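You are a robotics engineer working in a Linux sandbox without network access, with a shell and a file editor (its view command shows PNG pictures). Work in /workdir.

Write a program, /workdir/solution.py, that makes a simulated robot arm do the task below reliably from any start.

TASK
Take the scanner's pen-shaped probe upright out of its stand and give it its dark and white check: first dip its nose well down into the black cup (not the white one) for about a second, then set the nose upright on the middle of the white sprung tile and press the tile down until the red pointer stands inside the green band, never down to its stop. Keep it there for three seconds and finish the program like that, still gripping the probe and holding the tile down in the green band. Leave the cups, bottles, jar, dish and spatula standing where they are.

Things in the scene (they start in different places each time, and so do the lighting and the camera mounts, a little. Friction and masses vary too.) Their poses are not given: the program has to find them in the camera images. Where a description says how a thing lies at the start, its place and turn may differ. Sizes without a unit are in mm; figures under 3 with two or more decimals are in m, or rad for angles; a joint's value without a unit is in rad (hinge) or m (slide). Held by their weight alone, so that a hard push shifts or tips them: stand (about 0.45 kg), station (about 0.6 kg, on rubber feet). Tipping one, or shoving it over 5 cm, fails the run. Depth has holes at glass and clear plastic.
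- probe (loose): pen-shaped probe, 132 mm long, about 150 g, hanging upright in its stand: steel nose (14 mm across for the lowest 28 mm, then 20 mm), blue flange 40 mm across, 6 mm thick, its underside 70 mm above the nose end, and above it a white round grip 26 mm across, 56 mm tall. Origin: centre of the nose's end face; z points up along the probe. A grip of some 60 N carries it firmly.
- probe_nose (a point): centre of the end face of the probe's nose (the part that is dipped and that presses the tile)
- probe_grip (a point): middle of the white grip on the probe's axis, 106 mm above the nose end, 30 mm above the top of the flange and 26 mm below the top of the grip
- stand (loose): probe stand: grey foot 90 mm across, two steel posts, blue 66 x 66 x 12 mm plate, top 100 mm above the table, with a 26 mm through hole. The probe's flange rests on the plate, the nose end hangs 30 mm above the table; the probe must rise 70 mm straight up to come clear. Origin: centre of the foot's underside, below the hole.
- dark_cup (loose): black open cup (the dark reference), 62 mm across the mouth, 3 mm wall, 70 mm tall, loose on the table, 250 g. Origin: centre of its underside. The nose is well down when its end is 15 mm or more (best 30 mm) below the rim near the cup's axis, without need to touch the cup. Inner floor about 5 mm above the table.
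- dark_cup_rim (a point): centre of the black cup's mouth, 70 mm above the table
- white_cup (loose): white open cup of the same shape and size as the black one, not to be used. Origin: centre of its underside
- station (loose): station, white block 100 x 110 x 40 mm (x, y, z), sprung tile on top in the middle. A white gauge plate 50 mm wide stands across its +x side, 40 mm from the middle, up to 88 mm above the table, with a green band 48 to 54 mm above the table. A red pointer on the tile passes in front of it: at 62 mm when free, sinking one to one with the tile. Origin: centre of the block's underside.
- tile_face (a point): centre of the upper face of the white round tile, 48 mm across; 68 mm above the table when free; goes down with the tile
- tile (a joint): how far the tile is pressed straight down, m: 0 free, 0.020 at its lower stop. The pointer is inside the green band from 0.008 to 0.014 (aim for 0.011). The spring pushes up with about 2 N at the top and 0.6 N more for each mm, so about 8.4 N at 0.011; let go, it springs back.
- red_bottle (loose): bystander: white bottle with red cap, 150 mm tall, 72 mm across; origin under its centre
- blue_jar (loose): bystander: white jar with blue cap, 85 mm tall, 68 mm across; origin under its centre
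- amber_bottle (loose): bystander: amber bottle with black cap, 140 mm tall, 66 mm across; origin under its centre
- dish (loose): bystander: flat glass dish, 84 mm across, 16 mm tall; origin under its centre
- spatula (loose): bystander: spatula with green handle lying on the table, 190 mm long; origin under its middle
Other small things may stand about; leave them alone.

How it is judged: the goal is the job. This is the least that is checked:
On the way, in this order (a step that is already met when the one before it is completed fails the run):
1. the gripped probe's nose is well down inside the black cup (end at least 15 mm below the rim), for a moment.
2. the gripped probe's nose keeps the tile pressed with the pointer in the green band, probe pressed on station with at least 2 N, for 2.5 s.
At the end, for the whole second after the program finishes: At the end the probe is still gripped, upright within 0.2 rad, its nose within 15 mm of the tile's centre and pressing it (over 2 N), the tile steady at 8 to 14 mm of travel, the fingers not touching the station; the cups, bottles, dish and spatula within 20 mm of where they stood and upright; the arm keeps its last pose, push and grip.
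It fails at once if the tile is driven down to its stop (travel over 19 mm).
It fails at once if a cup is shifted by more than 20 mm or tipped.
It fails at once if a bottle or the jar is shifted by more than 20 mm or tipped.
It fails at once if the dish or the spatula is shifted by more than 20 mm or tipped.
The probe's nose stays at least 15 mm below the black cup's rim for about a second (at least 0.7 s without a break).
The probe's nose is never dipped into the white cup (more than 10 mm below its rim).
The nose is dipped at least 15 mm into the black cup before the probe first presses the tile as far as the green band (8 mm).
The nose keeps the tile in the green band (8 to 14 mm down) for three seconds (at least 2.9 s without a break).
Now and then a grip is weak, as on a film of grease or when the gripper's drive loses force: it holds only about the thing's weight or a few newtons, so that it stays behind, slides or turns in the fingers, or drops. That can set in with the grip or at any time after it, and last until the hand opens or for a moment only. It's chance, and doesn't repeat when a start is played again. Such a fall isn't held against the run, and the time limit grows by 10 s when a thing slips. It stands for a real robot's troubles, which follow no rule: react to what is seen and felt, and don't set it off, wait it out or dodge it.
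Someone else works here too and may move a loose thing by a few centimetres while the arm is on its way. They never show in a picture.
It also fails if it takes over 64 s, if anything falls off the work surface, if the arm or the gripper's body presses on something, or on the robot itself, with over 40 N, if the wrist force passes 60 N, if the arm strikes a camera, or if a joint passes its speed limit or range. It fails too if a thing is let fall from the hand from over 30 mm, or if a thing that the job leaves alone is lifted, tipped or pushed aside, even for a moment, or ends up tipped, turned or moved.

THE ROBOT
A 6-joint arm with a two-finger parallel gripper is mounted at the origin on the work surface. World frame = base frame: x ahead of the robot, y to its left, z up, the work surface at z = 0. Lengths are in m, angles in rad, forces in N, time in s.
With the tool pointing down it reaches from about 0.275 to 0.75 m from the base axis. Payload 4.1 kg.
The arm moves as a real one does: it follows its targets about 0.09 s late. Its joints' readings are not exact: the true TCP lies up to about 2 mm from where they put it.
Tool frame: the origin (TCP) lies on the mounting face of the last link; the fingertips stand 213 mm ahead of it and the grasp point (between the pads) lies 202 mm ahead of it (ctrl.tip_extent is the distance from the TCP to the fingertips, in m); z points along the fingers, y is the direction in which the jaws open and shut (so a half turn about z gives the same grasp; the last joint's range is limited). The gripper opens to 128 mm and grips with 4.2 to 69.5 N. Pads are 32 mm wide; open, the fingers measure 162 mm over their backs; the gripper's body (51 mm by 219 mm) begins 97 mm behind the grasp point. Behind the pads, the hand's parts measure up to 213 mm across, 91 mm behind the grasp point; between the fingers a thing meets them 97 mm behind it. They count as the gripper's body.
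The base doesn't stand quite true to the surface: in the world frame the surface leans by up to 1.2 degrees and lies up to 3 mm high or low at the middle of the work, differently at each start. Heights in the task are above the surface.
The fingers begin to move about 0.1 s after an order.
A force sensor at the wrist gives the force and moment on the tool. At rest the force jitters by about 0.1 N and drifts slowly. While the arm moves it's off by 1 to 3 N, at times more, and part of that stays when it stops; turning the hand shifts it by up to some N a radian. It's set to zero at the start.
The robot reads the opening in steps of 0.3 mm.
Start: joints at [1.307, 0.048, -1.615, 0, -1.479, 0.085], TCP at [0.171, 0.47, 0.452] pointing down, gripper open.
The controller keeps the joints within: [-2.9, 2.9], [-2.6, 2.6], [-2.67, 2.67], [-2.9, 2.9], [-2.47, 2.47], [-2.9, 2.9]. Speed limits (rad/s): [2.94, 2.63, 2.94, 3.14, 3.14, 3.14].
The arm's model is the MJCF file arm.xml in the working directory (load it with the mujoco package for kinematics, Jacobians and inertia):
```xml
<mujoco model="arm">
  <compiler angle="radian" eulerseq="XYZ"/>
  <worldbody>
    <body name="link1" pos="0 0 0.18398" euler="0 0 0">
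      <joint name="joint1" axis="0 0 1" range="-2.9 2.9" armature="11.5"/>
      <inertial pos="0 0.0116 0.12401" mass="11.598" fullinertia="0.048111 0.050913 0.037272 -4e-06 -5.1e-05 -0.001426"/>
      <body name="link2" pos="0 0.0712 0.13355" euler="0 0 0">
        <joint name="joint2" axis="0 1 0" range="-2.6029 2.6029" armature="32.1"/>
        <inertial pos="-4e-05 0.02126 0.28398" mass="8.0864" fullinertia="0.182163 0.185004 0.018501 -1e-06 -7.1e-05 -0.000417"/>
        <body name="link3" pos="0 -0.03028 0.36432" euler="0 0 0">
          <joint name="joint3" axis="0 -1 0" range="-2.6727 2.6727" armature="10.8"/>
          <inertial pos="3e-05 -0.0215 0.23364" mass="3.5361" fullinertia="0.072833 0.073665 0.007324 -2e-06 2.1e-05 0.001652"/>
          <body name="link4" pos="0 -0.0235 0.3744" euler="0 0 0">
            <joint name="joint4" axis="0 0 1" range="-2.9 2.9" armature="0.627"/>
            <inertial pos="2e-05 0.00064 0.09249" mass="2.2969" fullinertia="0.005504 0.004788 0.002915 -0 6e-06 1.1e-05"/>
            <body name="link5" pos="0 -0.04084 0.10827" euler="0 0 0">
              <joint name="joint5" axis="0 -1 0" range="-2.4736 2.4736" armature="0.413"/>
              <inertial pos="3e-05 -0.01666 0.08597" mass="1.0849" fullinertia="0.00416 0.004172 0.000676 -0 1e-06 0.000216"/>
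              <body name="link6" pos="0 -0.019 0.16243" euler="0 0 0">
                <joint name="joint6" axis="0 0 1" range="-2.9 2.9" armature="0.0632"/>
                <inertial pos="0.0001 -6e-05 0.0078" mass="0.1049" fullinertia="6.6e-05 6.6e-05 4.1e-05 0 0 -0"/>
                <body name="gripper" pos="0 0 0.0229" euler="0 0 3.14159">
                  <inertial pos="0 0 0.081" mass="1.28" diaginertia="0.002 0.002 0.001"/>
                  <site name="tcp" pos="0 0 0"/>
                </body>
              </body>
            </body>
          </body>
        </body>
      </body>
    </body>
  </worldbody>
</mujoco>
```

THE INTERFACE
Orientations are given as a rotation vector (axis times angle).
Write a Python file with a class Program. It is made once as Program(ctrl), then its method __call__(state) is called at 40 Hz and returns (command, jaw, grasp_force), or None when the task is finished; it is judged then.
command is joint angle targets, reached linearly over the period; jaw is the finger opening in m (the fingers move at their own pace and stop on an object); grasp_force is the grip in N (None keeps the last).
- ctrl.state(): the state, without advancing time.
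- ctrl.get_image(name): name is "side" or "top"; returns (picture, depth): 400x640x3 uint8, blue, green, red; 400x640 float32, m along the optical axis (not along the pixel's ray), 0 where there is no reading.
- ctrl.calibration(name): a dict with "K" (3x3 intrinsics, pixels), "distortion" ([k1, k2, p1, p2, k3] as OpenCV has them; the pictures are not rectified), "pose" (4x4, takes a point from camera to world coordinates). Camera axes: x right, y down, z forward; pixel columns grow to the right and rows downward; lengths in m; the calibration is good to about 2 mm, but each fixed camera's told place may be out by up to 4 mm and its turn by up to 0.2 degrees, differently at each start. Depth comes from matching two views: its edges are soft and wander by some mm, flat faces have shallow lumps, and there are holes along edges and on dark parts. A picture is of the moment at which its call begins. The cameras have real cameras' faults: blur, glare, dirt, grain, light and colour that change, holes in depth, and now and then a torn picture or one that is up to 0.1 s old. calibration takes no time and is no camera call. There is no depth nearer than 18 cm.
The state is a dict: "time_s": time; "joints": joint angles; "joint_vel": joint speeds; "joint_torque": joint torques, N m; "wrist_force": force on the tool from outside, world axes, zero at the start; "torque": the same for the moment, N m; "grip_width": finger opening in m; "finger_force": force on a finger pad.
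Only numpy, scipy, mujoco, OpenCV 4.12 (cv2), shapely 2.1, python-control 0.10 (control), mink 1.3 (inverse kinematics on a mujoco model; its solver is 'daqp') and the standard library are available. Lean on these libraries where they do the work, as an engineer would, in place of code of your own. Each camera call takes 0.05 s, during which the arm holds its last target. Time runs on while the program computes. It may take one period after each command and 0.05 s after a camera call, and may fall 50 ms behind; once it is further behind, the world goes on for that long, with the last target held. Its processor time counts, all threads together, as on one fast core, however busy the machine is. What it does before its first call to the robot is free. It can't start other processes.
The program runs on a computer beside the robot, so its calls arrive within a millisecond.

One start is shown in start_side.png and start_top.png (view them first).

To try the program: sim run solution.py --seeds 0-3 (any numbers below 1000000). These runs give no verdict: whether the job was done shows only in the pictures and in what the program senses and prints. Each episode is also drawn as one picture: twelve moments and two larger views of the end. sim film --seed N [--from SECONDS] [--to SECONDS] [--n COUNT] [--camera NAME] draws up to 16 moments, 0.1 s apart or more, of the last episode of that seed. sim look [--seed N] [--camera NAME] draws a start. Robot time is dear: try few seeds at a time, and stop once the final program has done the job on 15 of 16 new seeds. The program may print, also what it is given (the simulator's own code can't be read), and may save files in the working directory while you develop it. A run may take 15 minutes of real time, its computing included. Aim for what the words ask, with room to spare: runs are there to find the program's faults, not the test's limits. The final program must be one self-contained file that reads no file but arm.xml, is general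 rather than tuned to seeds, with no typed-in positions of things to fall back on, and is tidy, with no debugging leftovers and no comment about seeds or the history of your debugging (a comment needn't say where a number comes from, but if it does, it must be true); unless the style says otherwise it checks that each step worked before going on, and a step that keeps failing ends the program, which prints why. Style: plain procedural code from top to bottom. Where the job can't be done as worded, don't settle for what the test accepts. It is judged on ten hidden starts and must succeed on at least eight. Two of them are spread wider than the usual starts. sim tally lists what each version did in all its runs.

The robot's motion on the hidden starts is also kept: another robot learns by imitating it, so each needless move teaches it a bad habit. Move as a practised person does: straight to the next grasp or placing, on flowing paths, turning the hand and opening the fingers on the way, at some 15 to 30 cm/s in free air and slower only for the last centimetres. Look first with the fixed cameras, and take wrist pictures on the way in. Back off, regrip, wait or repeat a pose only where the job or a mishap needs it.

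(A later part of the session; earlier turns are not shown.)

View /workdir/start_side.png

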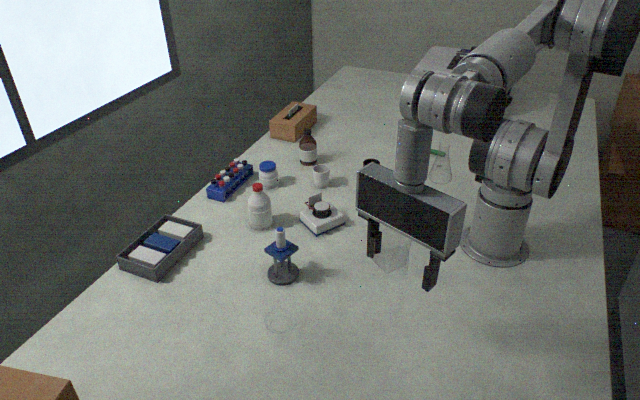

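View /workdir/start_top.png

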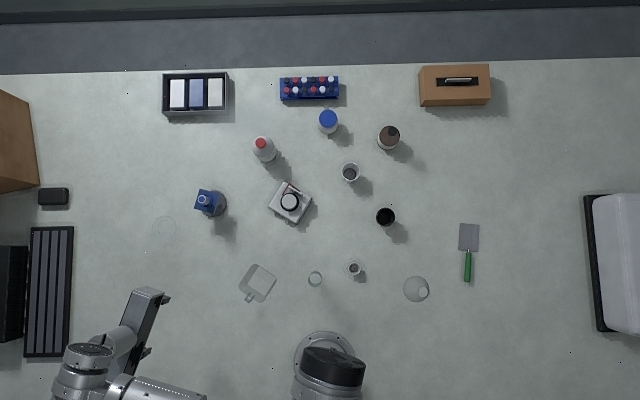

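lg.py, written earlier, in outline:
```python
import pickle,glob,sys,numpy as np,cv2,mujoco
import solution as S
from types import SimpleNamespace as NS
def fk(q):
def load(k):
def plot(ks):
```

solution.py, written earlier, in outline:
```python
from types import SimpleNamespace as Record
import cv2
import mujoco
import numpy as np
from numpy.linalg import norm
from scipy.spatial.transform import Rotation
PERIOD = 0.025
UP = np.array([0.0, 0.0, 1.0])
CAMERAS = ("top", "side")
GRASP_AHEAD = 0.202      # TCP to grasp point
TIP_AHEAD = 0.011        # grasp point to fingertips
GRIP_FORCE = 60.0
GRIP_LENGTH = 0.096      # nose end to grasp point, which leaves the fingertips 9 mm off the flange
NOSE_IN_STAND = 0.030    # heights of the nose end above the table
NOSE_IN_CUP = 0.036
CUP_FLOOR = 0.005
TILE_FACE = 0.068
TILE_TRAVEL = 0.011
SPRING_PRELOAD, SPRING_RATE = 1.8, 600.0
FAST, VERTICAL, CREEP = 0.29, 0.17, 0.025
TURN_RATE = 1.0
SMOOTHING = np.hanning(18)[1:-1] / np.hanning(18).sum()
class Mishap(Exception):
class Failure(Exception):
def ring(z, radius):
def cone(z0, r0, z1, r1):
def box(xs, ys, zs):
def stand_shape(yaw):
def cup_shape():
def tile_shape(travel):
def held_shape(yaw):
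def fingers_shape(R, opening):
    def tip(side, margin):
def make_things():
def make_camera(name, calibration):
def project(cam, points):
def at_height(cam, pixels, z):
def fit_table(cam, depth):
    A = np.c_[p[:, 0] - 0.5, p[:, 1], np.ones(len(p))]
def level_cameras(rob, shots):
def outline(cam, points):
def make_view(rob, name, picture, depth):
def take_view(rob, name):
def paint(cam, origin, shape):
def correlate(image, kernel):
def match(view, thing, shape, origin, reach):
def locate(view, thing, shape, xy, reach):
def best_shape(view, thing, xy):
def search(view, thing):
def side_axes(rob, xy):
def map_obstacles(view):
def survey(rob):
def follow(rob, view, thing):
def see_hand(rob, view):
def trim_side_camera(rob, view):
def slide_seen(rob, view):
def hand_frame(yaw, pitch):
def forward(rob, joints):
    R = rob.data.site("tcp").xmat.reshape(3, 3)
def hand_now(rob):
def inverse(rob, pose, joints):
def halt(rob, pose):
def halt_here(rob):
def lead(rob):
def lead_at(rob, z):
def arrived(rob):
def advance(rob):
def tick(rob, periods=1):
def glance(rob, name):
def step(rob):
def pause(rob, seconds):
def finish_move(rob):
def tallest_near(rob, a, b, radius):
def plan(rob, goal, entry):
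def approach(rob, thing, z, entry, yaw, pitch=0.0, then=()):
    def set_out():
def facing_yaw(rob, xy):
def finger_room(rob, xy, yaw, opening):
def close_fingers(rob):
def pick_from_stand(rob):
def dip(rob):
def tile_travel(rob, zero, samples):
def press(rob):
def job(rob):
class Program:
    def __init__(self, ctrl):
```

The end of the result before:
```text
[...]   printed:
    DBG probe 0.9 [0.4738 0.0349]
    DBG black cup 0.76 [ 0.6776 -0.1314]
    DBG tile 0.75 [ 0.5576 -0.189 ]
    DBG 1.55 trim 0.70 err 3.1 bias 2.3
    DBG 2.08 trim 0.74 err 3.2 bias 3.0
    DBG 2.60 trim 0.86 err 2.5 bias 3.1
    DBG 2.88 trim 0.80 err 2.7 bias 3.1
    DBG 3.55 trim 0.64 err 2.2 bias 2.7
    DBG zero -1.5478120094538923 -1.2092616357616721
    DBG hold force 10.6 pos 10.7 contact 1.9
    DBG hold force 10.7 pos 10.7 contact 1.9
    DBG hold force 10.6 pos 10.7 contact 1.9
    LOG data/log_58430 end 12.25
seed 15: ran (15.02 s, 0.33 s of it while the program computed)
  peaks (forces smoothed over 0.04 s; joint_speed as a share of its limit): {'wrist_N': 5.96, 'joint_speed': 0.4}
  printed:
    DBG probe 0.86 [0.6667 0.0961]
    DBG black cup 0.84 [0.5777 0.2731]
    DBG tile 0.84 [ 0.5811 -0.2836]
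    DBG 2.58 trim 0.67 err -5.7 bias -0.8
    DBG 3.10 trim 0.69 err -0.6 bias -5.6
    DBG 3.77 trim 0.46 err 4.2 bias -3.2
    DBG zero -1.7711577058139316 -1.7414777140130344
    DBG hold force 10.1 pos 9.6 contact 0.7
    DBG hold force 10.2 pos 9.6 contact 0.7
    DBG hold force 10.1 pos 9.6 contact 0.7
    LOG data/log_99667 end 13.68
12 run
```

```bash
cd /workdir; for s in 8 9 13 15; do awk "/^seed $s:/,/LOG/" out.txt | grep -v "hold force"| cut -c1-150; done; python -c "
from lg import *
crops('29607',2,11,n=16,out='pics/a.png');crops('99667',2,10,n=16,out='pics/b.png');cv2.imwrite('pics/z.png',np.vstack([cv2.imread('pics/a.png'),cv2.imread('pics/b.png')]));plot(['29607','30650'])"
```

View /workdir/pics/z.png

View /workdir/pics/p.png

```text
seed 8: ran (14.72 s, 0.34 s of it while the program computed)
  peaks (forces smoothed over 0.04 s; joint_speed as a share of its limit): {'wrist_N': 5.25, 'joint_speed': 0.4}; upsets: ['station was moved 16 mm a
  printed:
    DBG probe 0.85 [ 0.5349 -0.1516]
    DBG black cup 0.87 [0.6044 0.104 ]
    DBG tile 0.82 [0.4054 0.3292]
    DBG 0.49 follow side probe 0.84 [ 2.8 -5.8]
    DBG 1.02 follow top probe 0.85 [-0. -0.]
    DBG 1.54 follow side probe 0.00 [ 54.5 -41.7]
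    DBG 2.07 follow top probe 0.85 [-0.1 -0. ]
    DBG 2.59 follow side probe 0.85 [ 3.3 -7. ]
    DBG 2.59 trim 0.65 err -3.8 bias -1.8
    DBG 2.69 follow side probe 0.85 [ 3.  -6.7]
    the probe has been moved by 7 mm
    DBG 2.69 trim 0.76 err -2.1 bias -3.8
    DBG 3.22 follow side probe 0.83 [-0.4  1.2]
    DBG 3.22 trim 0.88 err -3.2 bias -3.0
    DBG 3.49 follow side probe 0.80 [-0.7  2.1]
    DBG 3.49 trim 0.89 err -3.5 bias -3.2
    DBG 4.17 trim 0.87 err -3.3 bias -3.2
    DBG 4.54 follow top black cup 0.87 [ 0.1 -0.1]
    DBG 5.07 follow side black cup 0.86 [-0.  0.]
    DBG 5.07 held 0.69 slide -2.9 lat 0.1
    DBG 5.59 follow side black cup 0.86 [-0.5  0.2]
    DBG 5.59 held 0.80 slide -2.4 lat 0.2
    DBG 6.12 follow side black cup 0.87 [-0.4  0. ]
    DBG 6.12 held 0.73 slide -2.6 lat 0.1
    DBG 6.39 follow side black cup 0.87 [-0.5  0.1]
    DBG 6.39 held 0.71 slide -0.6 lat 0.2
    DBG 6.87 follow top tile 0.82 [-0.1  0. ]
    DBG 7.17 held 0.68 slide -0.7 lat 0.2
    DBG 7.64 follow top tile 0.83 [-0. -0.]
    DBG 8.17 follow side tile 0.90 [0. 1.]
    DBG 8.17 held 0.75 slide -1.1 lat 0.0
    DBG 8.69 follow side tile 0.89 [0.  1.1]
    DBG 8.69 held 0.73 slide -0.4 lat 0.0
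    DBG zero -2.800278786395543 -2.1197749880515047
    DBG 10.67 held 0.72 slide 1.4 lat 0.0
    DBG pressed 0.8213973045349121 [10.28836394 13.05852293]
    DBG 12.02 held 0.72 slide 1.5 lat 0.0
    DBG pressed 0.8224700689315796 [10.28069966 13.07547472]
    DBG 13.37 held 0.72 slide 1.5 lat 0.0
    DBG pressed 0.8228577971458435 [10.26017098 13.09758187]
    LOG data/log_29607 end 13.37
seed 9: ran (13.77 s, 0.32 s of it while the program computed)
  peaks (forces smoothed over 0.04 s; joint_speed as a share of its limit): {'wrist_N': 5.83, 'joint_speed': 0.45}; upsets: ['station was moved 22 mm 
  printed:
    DBG probe 0.88 [0.5381 0.2104]
    DBG black cup 0.83 [0.6601 0.1584]
    DBG tile 0.84 [ 0.4798 -0.043 ]
    DBG 0.47 follow side probe 0.91 [ 0.  -3.7]
    DBG 0.99 follow top probe 0.87 [-0.1 -0.5]
    DBG 1.52 follow side probe 0.91 [-0.9 -3.2]
    DBG 1.52 trim 0.73 err 5.4 bias -0.8
    DBG 2.04 follow side probe 0.91 [ 0.2 -3.7]
    DBG 2.04 trim 0.84 err 5.8 bias 6.3
    DBG 2.32 follow side probe 0.91 [ 0.1 -3.7]
    DBG 2.32 trim 0.80 err 4.9 bias 5.8
    DBG 2.59 follow side probe 0.91 [ 0.2 -3.8]
    DBG 2.59 trim 0.65 err 4.6 bias 5.4
    DBG 3.24 trim 0.90 err 5.4 bias 5.0
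    DBG 3.62 follow side black cup 0.84 [-2.  -1.8]
    DBG 3.62 held 0.88 slide 0.1 lat 0.1
    DBG 4.14 follow side black cup 0.88 [-2.6 -0.5]
    DBG 4.14 held 0.89 slide 0.8 lat 0.1
    DBG 4.67 follow side black cup 0.88 [-2.1 -0.9]
    DBG 4.67 held 0.89 slide 0.9 lat 0.2
    DBG 4.94 follow side black cup 0.89 [-2.  -1.1]
    DBG 4.94 held 0.89 slide 1.0 lat 0.2
    DBG 5.47 follow top tile 0.83 [0. 0.]
    DBG 5.77 held 0.88 slide 1.1 lat 0.1
    DBG 6.24 follow top tile 0.83 [ 0.1 -0. ]
    DBG 6.77 follow side tile 0.91 [1. 1.]
    DBG 6.77 held 0.90 slide 0.8 lat 0.1
    DBG 7.29 follow side tile 0.91 [1.1 0.9]
    DBG 7.29 held 0.90 slide 0.8 lat 0.1
    DBG 7.57 follow side tile 0.92 [-17.7  -9.9]
    DBG 7.57 held 0.90 slide 0.3 lat 0.0
    DBG 7.67 follow side tile 0.91 [-17.7 -10. ]
    the tile has been moved by 20 mm
    DBG 7.67 held 0.88 slide 6.3 lat 0.1
    DBG 7.94 follow side tile 0.91 [-0.1 -0.1]
    DBG 7.94 held 0.89 slide 6.6 lat 0.1
    DBG 8.22 follow side tile 0.92 [0.  0.1]
    DBG 8.22 held 0.88 slide 6.8 lat 0.2
    DBG zero -2.62184918867474 -2.0324220961226866
    DBG 9.72 held 0.89 slide 6.2 lat 0.1
    DBG pressed 0.8714821934700012 [ 0.024848   -0.89913835]
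    DBG 11.07 held 0.89 slide 6.2 lat 0.1
    DBG pressed 0.8720999360084534 [ 0.01970942 -0.92185656]
    DBG 12.42 held 0.89 slide 6.1 lat 0.1
    DBG pressed 0.8716163039207458 [ 0.01823649 -0.92403072]
    LOG data/log_08415 end 12.42
seed 13: ran (13.91 s, 0.33 s of it while the program computed)
  peaks (forces smoothed over 0.04 s; joint_speed as a share of its limit): {'wrist_N': 5.59, 'joint_speed': 0.5}; upsets: ['station was moved 32 mm a
  printed:
    DBG probe 0.78 [0.4562 0.3012]
    DBG black cup 0.86 [0.4669 0.1324]
    DBG tile 0.84 [ 0.3301 -0.2964]
    DBG 0.48 follow side probe 0.88 [ 1.1 -1.2]
    DBG 1.03 follow top probe 0.78 [ 0.1 -0.3]
    DBG 1.56 follow side probe 0.88 [ 0.7 -1.1]
    DBG 1.56 trim 0.77 err 0.3 bias -2.3
    DBG 2.08 follow side probe 0.89 [ 1.  -1.5]
    DBG 2.08 trim 0.41 err 1.2 bias 0.4
    DBG 2.36 follow side probe 0.89 [ 1.  -1.5]
    DBG 2.36 trim 0.46 err 0.5 bias 0.4
    DBG 2.86 trim 0.82 err 0.0 bias 0.4
    DBG 3.23 follow side black cup 0.72 [-0.9  2.7]
    DBG 3.23 held 0.79 slide 0.2 lat 0.0
    DBG 3.76 follow side black cup 0.78 [-1.3  1.2]
    DBG 3.76 held 0.82 slide -1.1 lat 0.1
    DBG 4.28 follow side black cup 0.84 [-1.2  0.9]
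    DBG 4.28 held 0.84 slide -0.8 lat 0.1
    DBG 4.56 follow side black cup 0.82 [-1.3  0.4]
    DBG 4.56 held 0.84 slide -0.4 lat 0.1
    DBG 5.18 follow top tile 0.81 [-0.1  0.1]
    DBG 5.48 held 0.84 slide -0.8 lat 0.1
    DBG 5.96 follow top tile 0.80 [0.1 0.2]
    DBG 6.48 follow side tile 0.88 [0.5 1.5]
    DBG 6.48 held 0.84 slide -1.0 lat 0.1
    DBG 7.01 follow top tile 0.78 [0.2 0.1]
    DBG 7.53 follow side tile 0.89 [-17.4 -26.3]
    DBG 7.53 held 0.86 slide -0.8 lat 0.1
    DBG 7.63 follow side tile 0.90 [-17.8 -26.6]
    the tile has been moved by 32 mm
    DBG 7.63 held 0.86 slide -1.0 lat 0.2
    DBG 7.91 follow side tile 0.91 [0.2 0.4]
    DBG 7.91 held 0.86 slide -4.6 lat 0.2
    DBG 8.18 follow side tile 0.92 [0.4 0.4]
    DBG 8.18 held 0.84 slide -1.6 lat 0.4
    DBG zero -3.0329023457503403 -1.6625389403726873
    DBG 9.86 held 0.84 slide -1.0 lat 0.3
    DBG pressed 0.8763895034790039 [ 1.04366797 -0.73494087]
    DBG 11.21 held 0.84 slide -1.0 lat 0.3
    DBG pressed 0.8747809529304504 [ 1.07924646 -0.74314072]
    DBG 12.56 held 0.84 slide -1.0 lat 0.3
    DBG pressed 0.872694730758667 [ 1.03497714 -0.75873417]
    LOG data/log_30650 end 12.56
seed 15: ran (15.02 s, 0.33 s of it while the program computed)
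  peaks (forces smoothed over 0.04 s; joint_speed as a share of its limit): {'wrist_N': 5.96, 'joint_speed': 0.4}
  printed:
    DBG probe 0.86 [0.6667 0.0961]
    DBG black cup 0.84 [0.5777 0.2731]
    DBG tile 0.84 [ 0.5811 -0.2836]
    DBG 0.47 follow side probe 0.76 [-0.1 -2.2]
    DBG 1.00 follow top probe 0.86 [-0.1  0. ]
    DBG 1.52 follow side probe 0.78 [-0.  -2.2]
    DBG 2.05 follow top probe 0.86 [-0.1  0.1]
    DBG 2.58 follow side probe 0.76 [ 0.1 -1.9]
    DBG 2.58 trim 0.67 err -5.7 bias -0.8
    DBG 3.10 follow side probe 0.75 [-0.3 -2. ]
    DBG 3.10 trim 0.69 err -0.6 bias -5.6
    DBG 3.77 trim 0.46 err 4.2 bias -3.2
    DBG 4.15 follow side black cup 0.80 [ 0.2 -0.5]
    DBG 4.15 held 0.52 slide 47.1 lat 11.8
    DBG 4.67 follow side black cup 0.84 [ 0.2 -0.3]
    DBG 4.67 held 0.57 slide 11.1 lat 12.9
    DBG 5.20 follow side black cup 0.83 [-0.1 -0. ]
    DBG 5.20 held 0.54 slide 22.4 lat 14.1
    DBG 5.47 follow side black cup 0.82 [-0.4  0.6]
    DBG 5.47 held 0.59 slide 39.5 lat 14.0
    DBG 5.75 follow side black cup 0.83 [-0.2  0.1]
    DBG 5.75 held 0.57 slide 4.7 lat 13.9
    DBG 6.22 follow top tile 0.84 [ 0. -0.]
    DBG 6.53 held 0.44 slide 45.8 lat 12.9
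    DBG 7.00 follow top tile 0.84 [-0. -0.]
    DBG 7.53 follow side tile 0.86 [0.5 1.8]
    DBG 7.53 held 0.47 slide -3.5 lat 0.7
    DBG 8.05 follow top tile 0.84 [-0. -0.]
    DBG 8.57 follow side tile 0.86 [0.3 1.9]
    DBG 8.57 held 0.50 slide 53.0 lat 10.3
    DBG 9.10 follow side tile 0.86 [0.7 1.7]
    DBG 9.10 held 0.48 slide 10.7 lat 9.5
    DBG 9.38 follow side tile 0.85 [0.5 1.6]
    DBG 9.38 held 0.49 slide 10.3 lat 8.9
    DBG zero -1.7711577058139316 -1.7414777140130344
    DBG 10.97 held 0.64 slide 58.3 lat 3.4
    DBG pressed 0.774839460849762 [0.58381689 1.18381843]
    DBG 12.32 held 0.64 slide 58.3 lat 3.4
    DBG pressed 0.7722753882408142 [0.53112053 1.21719589]
    DBG 13.68 held 0.63 slide 58.3 lat 3.4
    DBG pressed 0.7753728032112122 [0.61654816 1.20616877]
    LOG data/log_99667 end 13.68
Traceback (most recent call last):
  File "<string>", line 3, in <module>
    crops('29607',2,11,n=16,out='pics/a.png');crops('99667',2,10,n=16,out='pics/b.png');cv2.imwrite('pics/z.png',np.vstack([cv2.imread('pics/a.png'),cv2.imread('pics/b.png')]));plot(['29607','30650'])
    ~~~~~^^^^^^^^^^^^^^^^^^^^^^^^^^^^^^^^^^^^
  File "/workdir/lg.py", line 24, in crops
    L=load(k);c=S.make_camera(L['cal'][cam]);I=[i for i in L['img'] if i[0]==cam and t0<=i[1]['time_s']<=t1]
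                ~~~~~~~~~~~~~^^^^^^^^^^^^^^^
TypeError: make_camera() missing 1 required positional argument: 'calibration'
```

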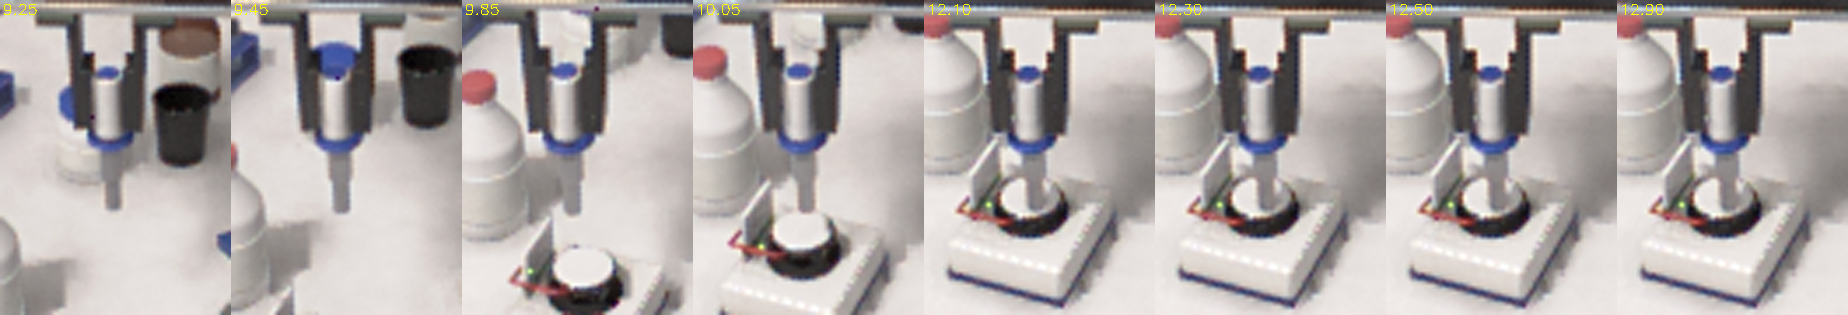

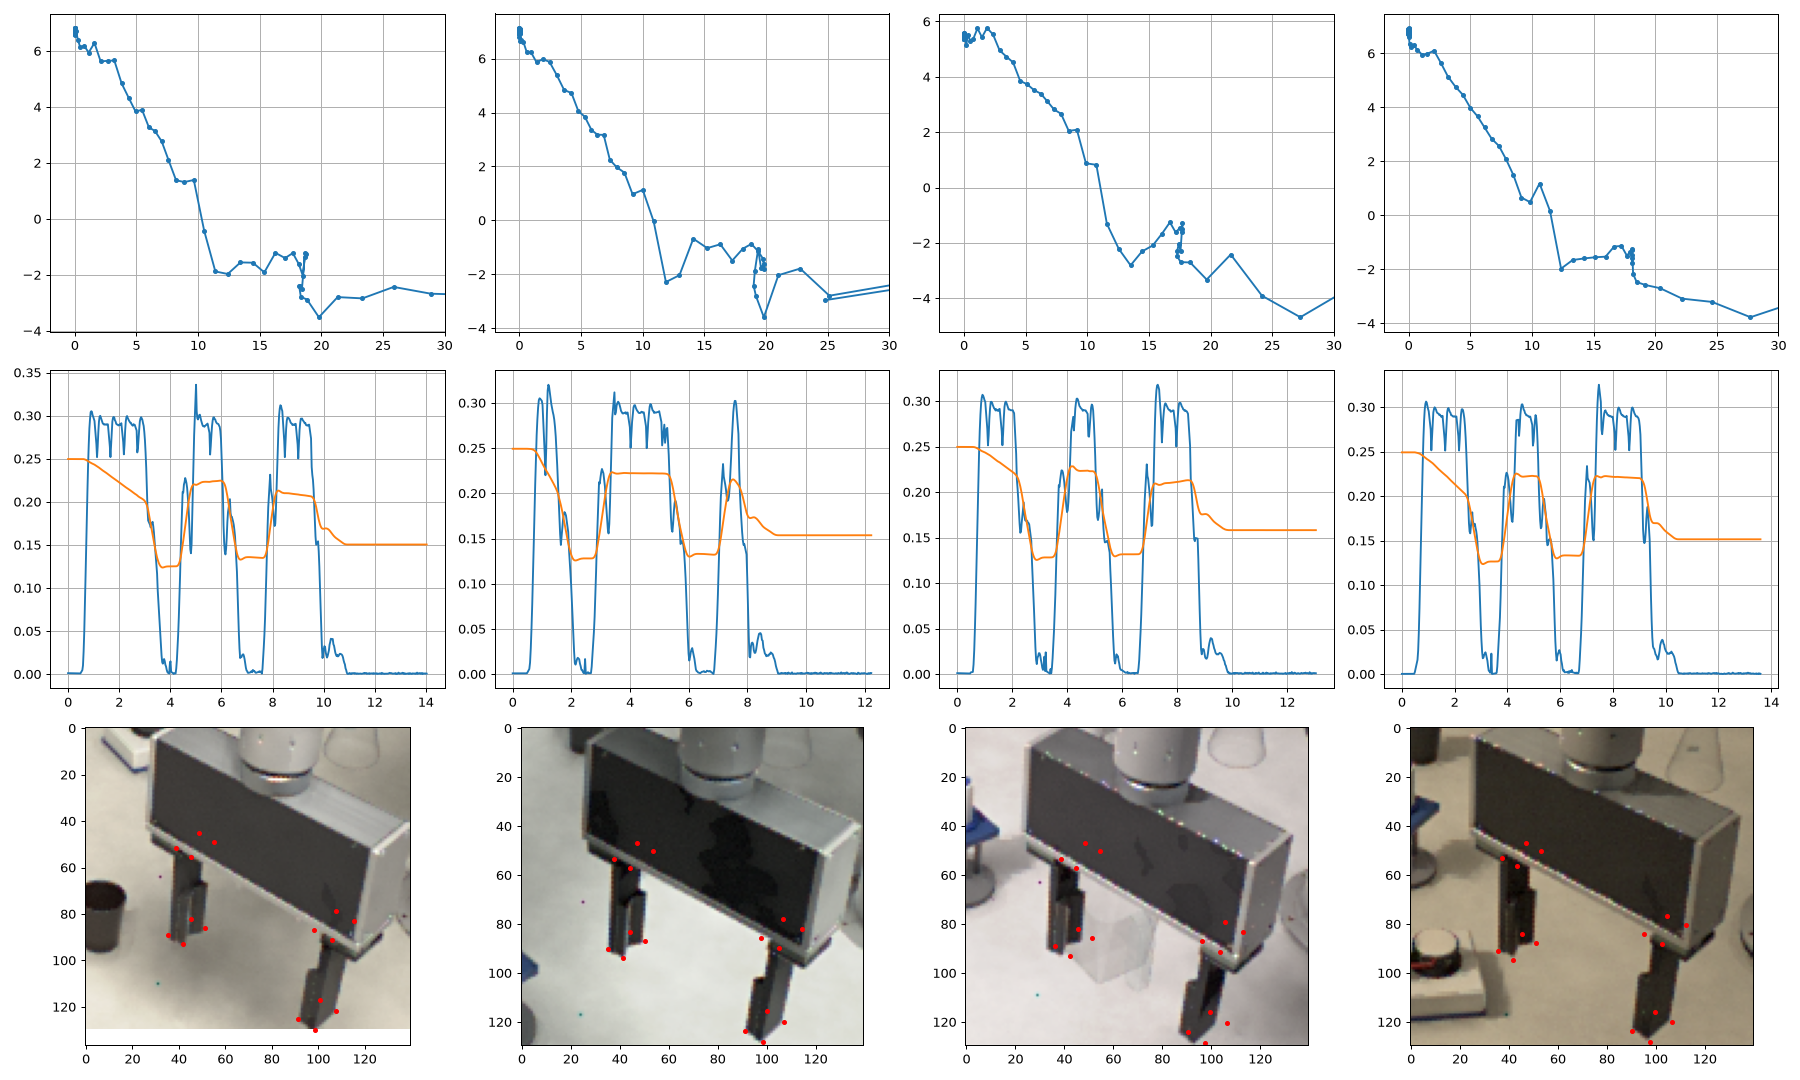

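```bash
cd /workdir; sed -i "s/S.make_camera(L/S.make_camera(cam,L/" lg.py; python -c "
from lg import *
crops('08415',7,11,n=8,out='pics/a.png');crops('99667',2,10,n=16,out='pics/b.png');cv2.imwrite('pics/z.png',np.vstack([cv2.imread('pics/a.png'),cv2.imread('pics/b.png')]));plot(['08415','30650'])"
```

View /workdir/pics/z.png

View /workdir/pics/p.png

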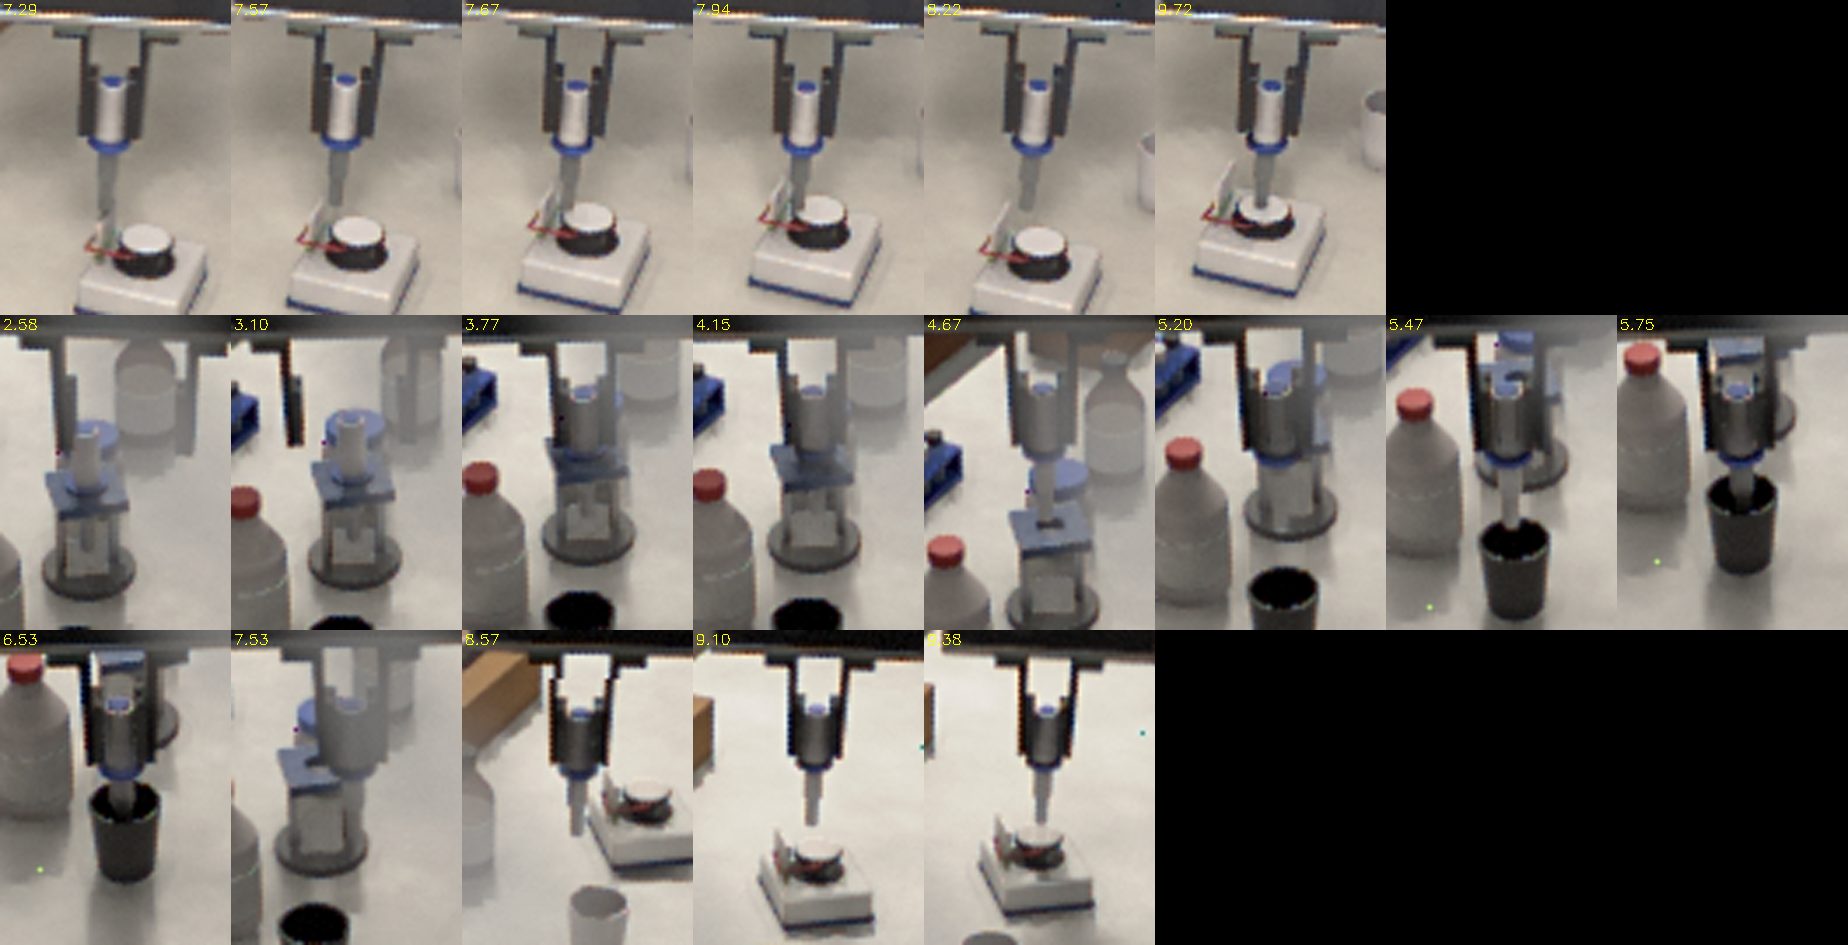

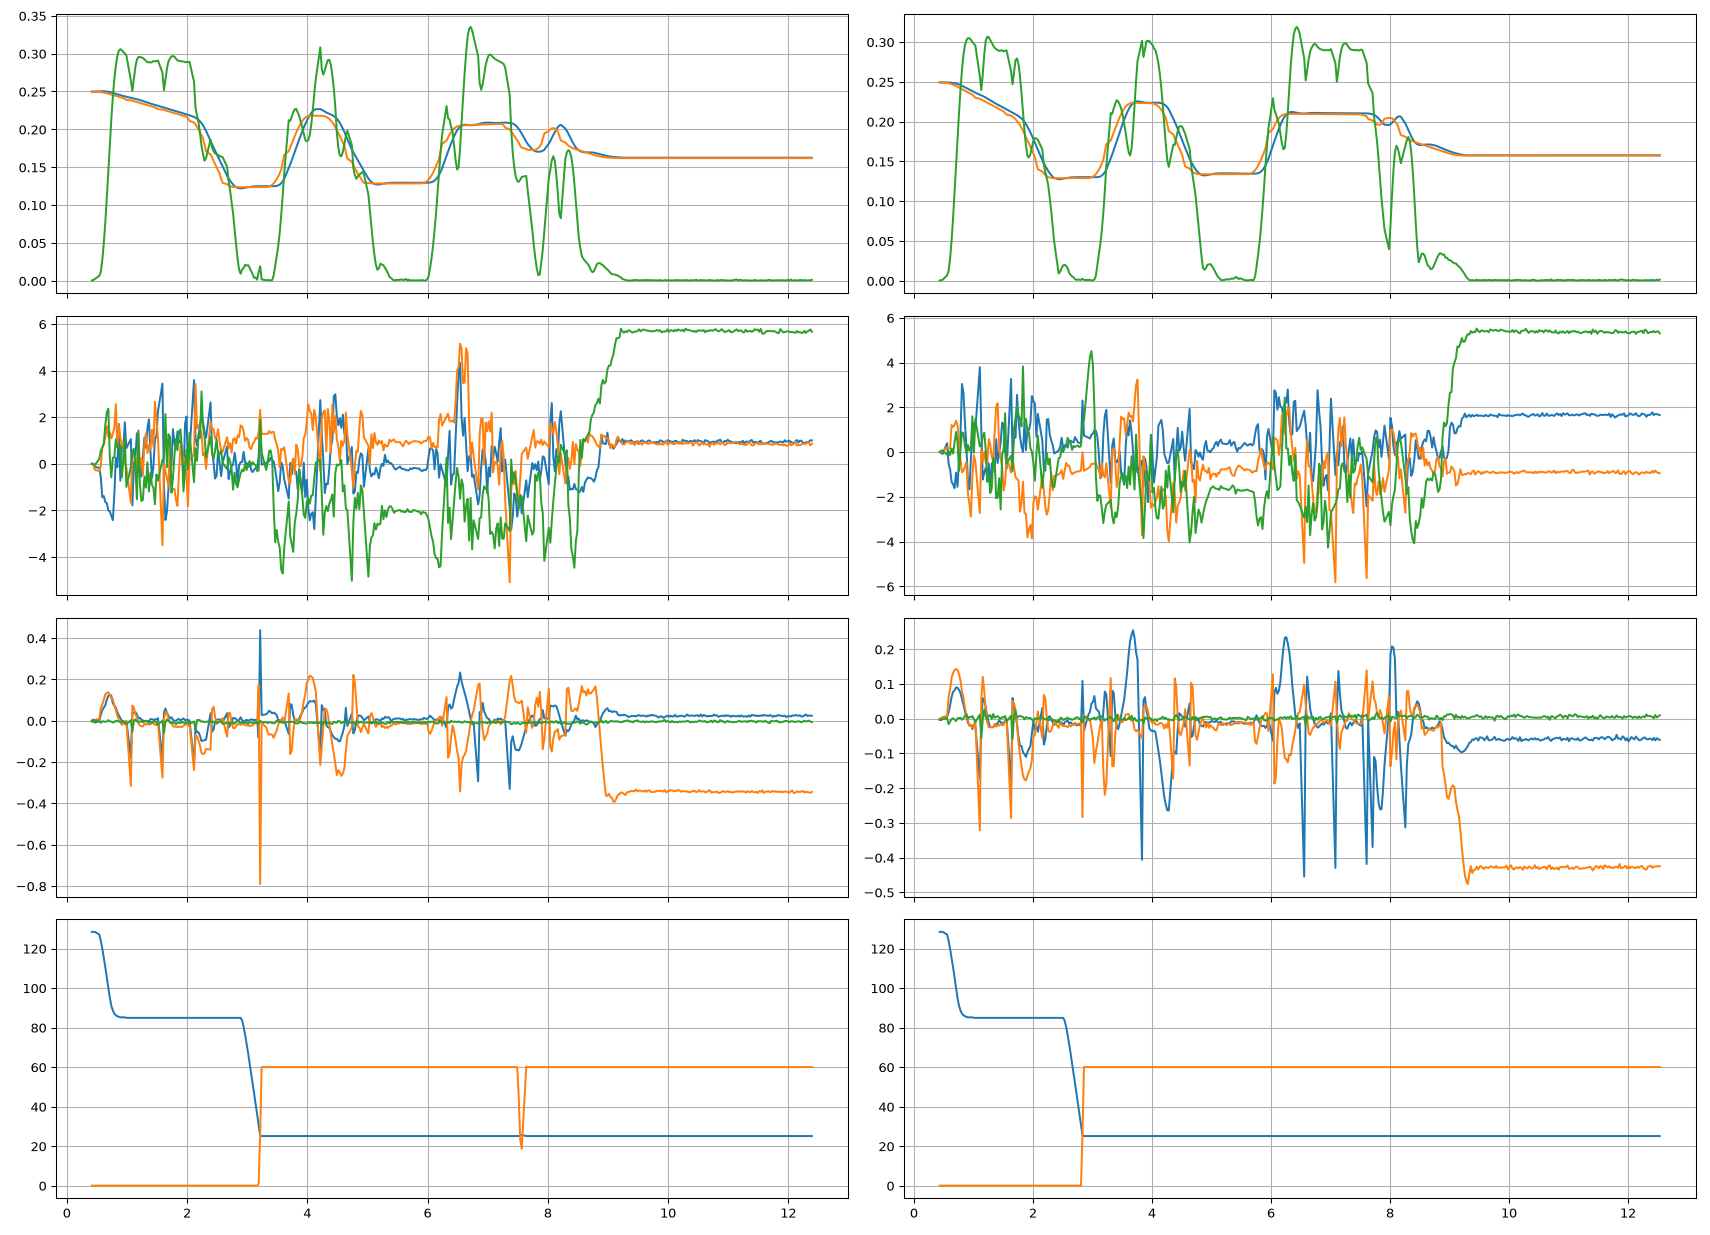

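```bash
cd /workdir; cat > t6.py <<'E'
from lg import *
from solution import *
import os
np.set_printoptions(precision=1,suppress=True,linewidth=220)
ks=[k[4:] for k in sorted(os.listdir('data')) if k.startswith('log_')]
def hs(yaw):
    parts=[(cone(.045,.012,.07,.022),0),(cone(.07,.024,.13,.02),0),(cone(.07,.02,.076,.02),1),(cone(.076,.013,.132,.013),0),(ring(.132,.01),1)]
    return [(p-UP*.096,s) for p,s in parts]
for k in ks:
    L=load(k);g=lambda n:np.array([s[n] for s in L['st']]);t=g('time_s');P=np.array([fk(q) for q in g('joints')]);F=g('wrist_force')[:,2];sp=np.linalg.norm(g('joint_vel'),axis=1)
    tg=t[g('finger_force')>30][0];rest=np.nonzero((t>tg+1)&(t<t[-1]-4.5)&(sp<.02))[0];rest=rest[rest<rest[0]+30];z0=F[rest[-10:]].mean()
    d=P[:,2]-P[-1,2];m=(t>t[-1]-5.0)&(d<.019)&(d>.002);C=np.arange(.004,.018,.0002)
    r=[F[m]-(d[m]<c)*(2.2+600*(c-d[m])) for c in C];i=np.argmin([x.var() for x in r])
    print(k,'rest-force %.1f fit %.1f  c-z0 %.2f'%((F[-20:].mean()-z0-1.8)/.6,C[i]*1e3,r[i].mean()-z0), 'minff',g('finger_force')[t>tg+.05].min())
    cam=make_camera('side',L['cal']['side']);out={'red':[],'blue':[]}
    for n,s,a,b in [i for i in L['img'] if i[0]=='side' and i[1]['finger_force']>10]:
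        B,G,R=cv2.split(a.astype(np.float32)/255);v=NS(cam=cam,red=R,blue=(B-R)/(B+R+.3),visible=R*0+1)
        p=fk(s['joints']);Y=dt.site_xmat[0].reshape(3,3)[:,1];yaw=np.arctan2(Y[1],Y[0])
        for ch,sh in(('red',held_shape(yaw)),('blue',hs(yaw))):
            sc,sf=match(v,NS(channel=ch,grain=.02,heights=None),sh,p,.04);out[ch].append('%2.0f:%4.1f,%4.1f'%(sc*100,*sf))
    for ch in out: print('  ',ch[0],' '.join(out[ch][:13]))
E
python t6.py
```

```text
01036 rest-force 11.5 fit 11.0  c-z0 0.24 minff 59.99872326850891
   r 90:-0.2, 0.1 89:-0.3, 0.0 90:-0.4,-0.1 89:-0.5,-0.3 91:-0.6,-0.2 89:-0.6,-0.1 91:-0.7,-0.3 89:-0.5,-0.0 91:-0.7,-0.2 89:-0.4,-0.3 89:-0.4,-0.3 89:-0.4,-0.3
   b 60:-0.3, 1.3 75:-0.3, 0.4 79:-0.3, 0.0 79:-0.6, 0.0 78:-0.3, 0.2 79:-0.6, 0.2 80:-0.3, 0.2 78:-0.4, 0.1 81:-0.6, 0.2 75:-0.2, 0.1 75:-0.3, 0.1 76:-0.2, 0.1
06546 rest-force 11.2 fit 11.2  c-z0 0.09 minff 4.010881260037422
   r 69:-0.5, 0.3 59:-0.8, 0.4 65:-0.9, 0.6 69:-0.4, 0.2 73:-0.5, 0.2 65:-0.5, 0.7 56:-1.1,-0.7 66:-1.1, 0.6 49:15.3,-12.3 49:-1.0, 0.4 57:-0.7, 0.4 59:-0.7, 0.3 60:-0.7, 0.4
   b 42:-0.8, 5.3 44:-0.9, 1.0 40:-0.3, 1.1 51:-0.3, 0.9 55: 0.1, 0.7 60:-1.0, 1.1 43:-10.3,-11.6 43: 0.7, 1.2 44:-1.2, 3.0 39:-0.3, 5.6 42:-1.8, 3.7 36:-1.3, 3.4 42:-1.5, 3.3
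08236 rest-force 11.5 fit 11.6  c-z0 -0.00 minff 59.9987268447876
   r 80:-0.0, 0.0 79:-0.2, 0.2 78:-0.0,-0.3 77:-0.1,-0.4 78: 0.0,-0.3 80: 0.1,-0.3 77: 0.0,-0.2 79:-0.3,-0.1 81:-0.4,-0.2 72:-0.3, 0.4 75:-0.9,-1.1 79:-0.4, 0.3 78:-0.4, 0.3
   b 61: 0.1, 0.7 77: 0.1, 0.2 64:-0.1,-0.0 69:-0.2,-0.2 67:-0.0, 0.1 72:-0.0,-0.2 75:-0.1,-0.1 72:-0.3, 0.1 75:-0.5, 0.1 75:-1.0, 0.7 75:-1.2,-1.1 76:-0.7, 0.7 75:-0.7, 0.7
08415 rest-force 10.0 fit 10.4  c-z0 -1.14 minff 18.64464372396469
   r 90:-1.9, 1.5 88:-1.9, 1.6 89:-1.8, 1.8 89:-1.8, 1.8 89:-1.8, 1.8 89:-1.8, 1.8 90:-2.1, 1.7 89:-2.1, 1.7 90:-1.9, 1.6 88:-2.0, 3.2 88:-2.0, 3.3 88:-2.0, 3.5 89:-2.0, 3.2
   b 59:-1.9, 2.6 58:-2.3, 2.2 79:-2.1, 2.2 79:-1.6, 2.2 73:-1.5, 2.3 76:-1.7, 2.2 81:-2.2, 2.1 82:-2.0, 2.1 80:-2.0, 1.9 79:-2.0, 3.6 80:-1.9, 3.6 81:-2.1, 3.7 74:-1.8, 3.5
09326 rest-force 10.7 fit 10.4  c-z0 -0.31 minff 59.9966436624527
   r 77: 0.5,-0.0 75: 0.2, 0.0 79: 0.1,-0.8 70:-0.5,-0.3 77:-0.3,-0.2 75:-0.3,-0.2 78:-0.4,-0.1 82:-0.2,-0.5 78:-0.4,-0.1 82:-0.6,-0.1 79:-0.6,-0.1 79:-0.6,-0.1 79:-0.7,-0.1
   b 59:-0.0, 0.2 63: 0.3,-0.0 58:-0.4,-0.2 63:-2.0, 0.2 60:-0.7, 0.4 58:-0.4, 0.1 72:-0.1, 0.1 65:-0.7, 0.2 80:-0.4, 0.0 79:-0.6, 0.1 80:-0.3, 0.1 79:-0.3, 0.1 79:-0.3, 0.1
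26239 rest-force 10.8 fit 10.6  c-z0 -0.10 minff 59.99522924423218
   r 85:-1.0, 0.2 85:-1.1,-0.2 85:-1.2,-0.2 74:-1.3,-0.6 72:-1.2, 0.1 71:-1.2, 0.4 74:-1.2, 0.1 76:-1.3, 0.3 77:-1.2, 0.2 72:-1.2, 0.2 72:-1.4,-0.1 76:-1.4,-0.1 76:-1.1,-0.5
   b 49:-1.5, 0.7 65:-1.3, 1.0 66:-1.4, 0.2 53:-0.3, 1.2 57:-0.2, 0.8 60:-1.3, 0.7 48:-1.1, 1.2 56:-0.6, 0.9 61:-1.3, 1.3 59:-1.1, 0.7 63:-1.4, 0.5 64:-1.4, 0.3 67:-0.2,-0.1
29607 rest-force 9.6 fit 17.4  c-z0 -4.74 minff 59.9977802727517
   r 86: 0.9, 0.9 70: 1.0, 0.1 81: 1.1, 0.3 72: 1.1, 0.2 72: 1.2, 0.7 68: 1.1, 0.7 75: 0.9, 0.6 74: 1.0, 0.8 72: 0.9, 1.3 72: 0.9, 1.4 72: 0.9, 1.4
   b 57: 1.0, 1.4 61: 0.8, 0.3 64: 1.1, 0.9 65: 1.7, 1.0 67: 0.9, 1.1 63: 1.6, 1.1 69: 0.9, 1.0 70: 1.1, 1.4 67: 1.0, 1.8 67: 1.0, 1.9 68: 1.0, 1.9
30650 rest-force 8.9 fit 17.6  c-z0 -5.20 minff 59.996337890625
   r 82:-0.0, 0.2 79:-0.1, 0.2 82: 0.1,-0.2 84: 0.0,-0.0 85: 0.1, 0.1 84: 0.1,-0.0 84: 0.1,-0.1 86: 0.1, 0.0 86: 0.2,-0.0 87:-0.0,-1.0 84: 0.4,-0.1 84: 0.3,-0.0 84: 0.3,-0.0
   b 64:-0.1, 0.8 66:-0.2, 0.6 79: 0.0, 0.3 80: 0.2, 0.2 78: 0.3, 0.3 73: 0.6, 0.2 82: 0.0, 0.3 76: 0.3, 0.2 79: 0.2, 0.2 77: 0.0,-0.8 76: 0.4, 0.1 79: 0.6, 0.2 79: 0.6, 0.2
44571 rest-force 9.3 fit 11.4  c-z0 -0.11 minff 59.96910631656647
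   r 82:-3.6, 0.6 80:-3.3, 0.3 83:-3.1, 0.4 85:-2.9, 0.1 86:-3.0, 0.0 87:-2.8, 0.2 84:-2.9, 0.0 81:-3.2, 0.3 78:-3.5, 0.2 77:-3.5, 0.3 78:-3.5,-0.3 78:-3.5,-0.3 78:-3.4,-0.3
   b 68:-3.0, 1.2 79:-3.4, 0.7 84:-2.9, 0.8 76:-2.6, 0.3 78:-2.8, 0.3 77:-2.7, 0.5 77:-2.9, 0.4 82:-3.1, 0.4 72:-3.3, 0.5 76:-3.7, 0.8 77:-3.4,-0.2 77:-3.4,-0.2 77:-3.4,-0.1
47459 rest-force 11.8 fit 10.8  c-z0 0.05 minff 59.984421730041504
   r 62:-0.9, 0.9 67:-1.2,-0.1 68:-1.4,-0.0 62:-1.6, 0.2 70:-1.4,-0.2 72:-1.5, 0.0 73:14.7,-14.7 64:-1.4, 0.1 66:-1.3, 0.2 65:-1.1,-0.3 68:-1.2, 0.3 67:-1.1, 0.2 67:-1.2, 0.3
   b 60:-1.2, 0.5 61:-1.6, 0.4 74:-1.4, 0.2 77:-1.4, 0.4 62:-1.2, 0.9 75:-1.6, 0.6 70:-1.1, 0.7 56:-1.0, 0.2 60:-1.1, 0.8 49:-2.5, 0.3 57:-1.0, 0.3 57:-1.0, 0.3 57:-1.0, 0.3
58430 rest-force 10.1 fit 10.2  c-z0 -0.07 minff 59.996302127838135
   r 63:-0.6,-1.3 57:-0.8,-0.2 53:-7.9,13.5 71:-0.9,-0.9 71:-0.9,-1.2 68:-0.9,-1.2 63:-0.9,-0.8 57:-1.1,-0.5 55:-0.7,-0.4 57:-0.7,-0.2 57:-0.7,-0.2 57:-0.7,-0.2
   b 66:-1.0,-0.0 75:-0.9,-0.4 63:-0.7,-0.4 69:-0.9,-0.3 63:-0.6,-0.2 63:-0.5,-0.3 60:-0.8,-0.3 56:-1.3,-0.4 73:-0.8,-0.6 68:-0.7,-0.6 69:-0.8,-0.6 69:-0.7,-0.6
61778 rest-force 11.1 fit 10.8  c-z0 -0.08 minff 59.99879479408264
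   r 88: 0.5, 0.2 90: 0.3,-0.0 90: 0.1,-0.1 88: 0.2,-0.5 89: 0.2,-0.3 90: 0.1,-0.2 89: 0.3,-0.3 90: 0.2,-0.3 89: 0.3, 0.1 89: 0.3, 0.1 89: 0.4, 0.1 87: 0.5, 0.1 86: 0.5, 0.1
   b 65: 0.4, 1.3 77: 0.3, 0.4 78: 0.1, 0.3 80: 0.1, 0.0 75: 0.3, 0.3 75: 0.0, 0.3 78: 0.3, 0.2 79: 0.3, 0.2 75: 0.3, 0.5 74: 0.4, 0.5 74: 0.4, 0.4 71: 0.4, 0.8 71: 0.5, 0.8
78805 rest-force 11.5 fit 10.2  c-z0 0.43 minff 59.99791502952576
   r 68:-0.2,-1.6 70:-0.2,-2.0 75:-0.1,-1.4 80:-1.1, 2.1 78: 0.5,-1.0 79: 0.3,-1.1 75: 0.4,-0.7 76: 0.5,-0.6 78: 0.3,-0.9 63: 0.4,-0.8 56: 0.4,-0.8 56: 0.4,-0.8 58: 0.4,-0.8
   b 55:-0.1,-1.6 74:-0.0,-1.9 75: 0.4,-1.0 69:-1.0, 2.4 71: 0.5,-0.8 70: 0.3,-1.1 74: 0.6,-0.6 68: 0.5,-0.6 69: 0.6,-0.8 70: 0.5,-0.9 69: 0.4,-0.6 69: 0.4,-0.6 70: 0.5,-0.6
86621 rest-force 10.2 fit 10.4  c-z0 -0.32 minff 59.986061453819275
   r 56:-1.8, 0.7 56:-9.4,13.5 63:15.1,-9.3 59:-2.2,-0.0 66:-2.2, 0.0 61:-2.1, 0.5 60:-2.1, 0.3 67:-2.1, 0.0 53:-14.5,11.6 65:-2.0, 0.1 61:-1.9, 0.0 57:11.5,-12.4 57:11.5,-12.1
   b 70:-1.8, 0.4 73:-2.0, 0.1 77:-1.5,-1.8 76:-2.2, 0.4 72:-1.9, 0.3 70:-2.1, 0.8 70:-2.5, 0.6 77:-2.3, 0.2 75:-2.3, 0.1 65:-1.8, 0.4 75:-2.2, 0.0 66:-2.6,-0.1 69:-2.6,-0.1
87395 rest-force 11.1 fit 10.6  c-z0 0.22 minff 59.99545097351074
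   r 84:-0.3, 0.4 83:-0.3, 0.7 85:-0.3, 0.7 83: 1.5, 1.1 84:-0.3, 0.6 82:-0.2, 0.5 84:-0.4, 0.7 84:-0.2, 0.8 85:-0.5, 0.8 84:-0.7,-1.9 85:-0.3, 0.8 85:-0.3, 0.8 85:-0.3, 0.8
   b 57:-0.5, 1.4 61:-0.4, 1.1 76:-0.5, 1.2 71: 1.4, 1.6 77:-0.4, 1.1 77:-0.3, 1.1 78:-0.3, 1.2 73:-0.4, 1.3 80:-0.3, 1.1 75:-0.7,-1.7 77:-0.2, 1.2 77:-0.2, 1.2 77:-0.2, 1.2
99667 rest-force 10.3 fit 10.2  c-z0 -0.10 minff 59.99033331871033
   r 46:-13.4,-2.7 51:-13.0,-0.7 58:-14.4,-10.2 54:-15.5,-6.3 60:-15.3,-1.7 58:-15.5,-11.8 45:-14.5,-11.6 47:-2.3,-14.5 51:-12.5, 0.1 48:-11.2,-11.5 48:-10.6,-11.5 65: 0.9, 0.8 65: 0.9, 0.8
   b 58: 0.4, 1.0 53: 1.3, 1.1 50: 0.8, 0.9 70: 0.3, 1.0 76: 0.2, 0.9 75: 0.9, 0.9 71: 0.4, 0.7 46:-0.2, 1.2 65:-0.4, 2.4 54: 0.4, 0.9 51: 1.3, 1.0 70: 0.4, 0.8 70: 0.4, 0.7
```

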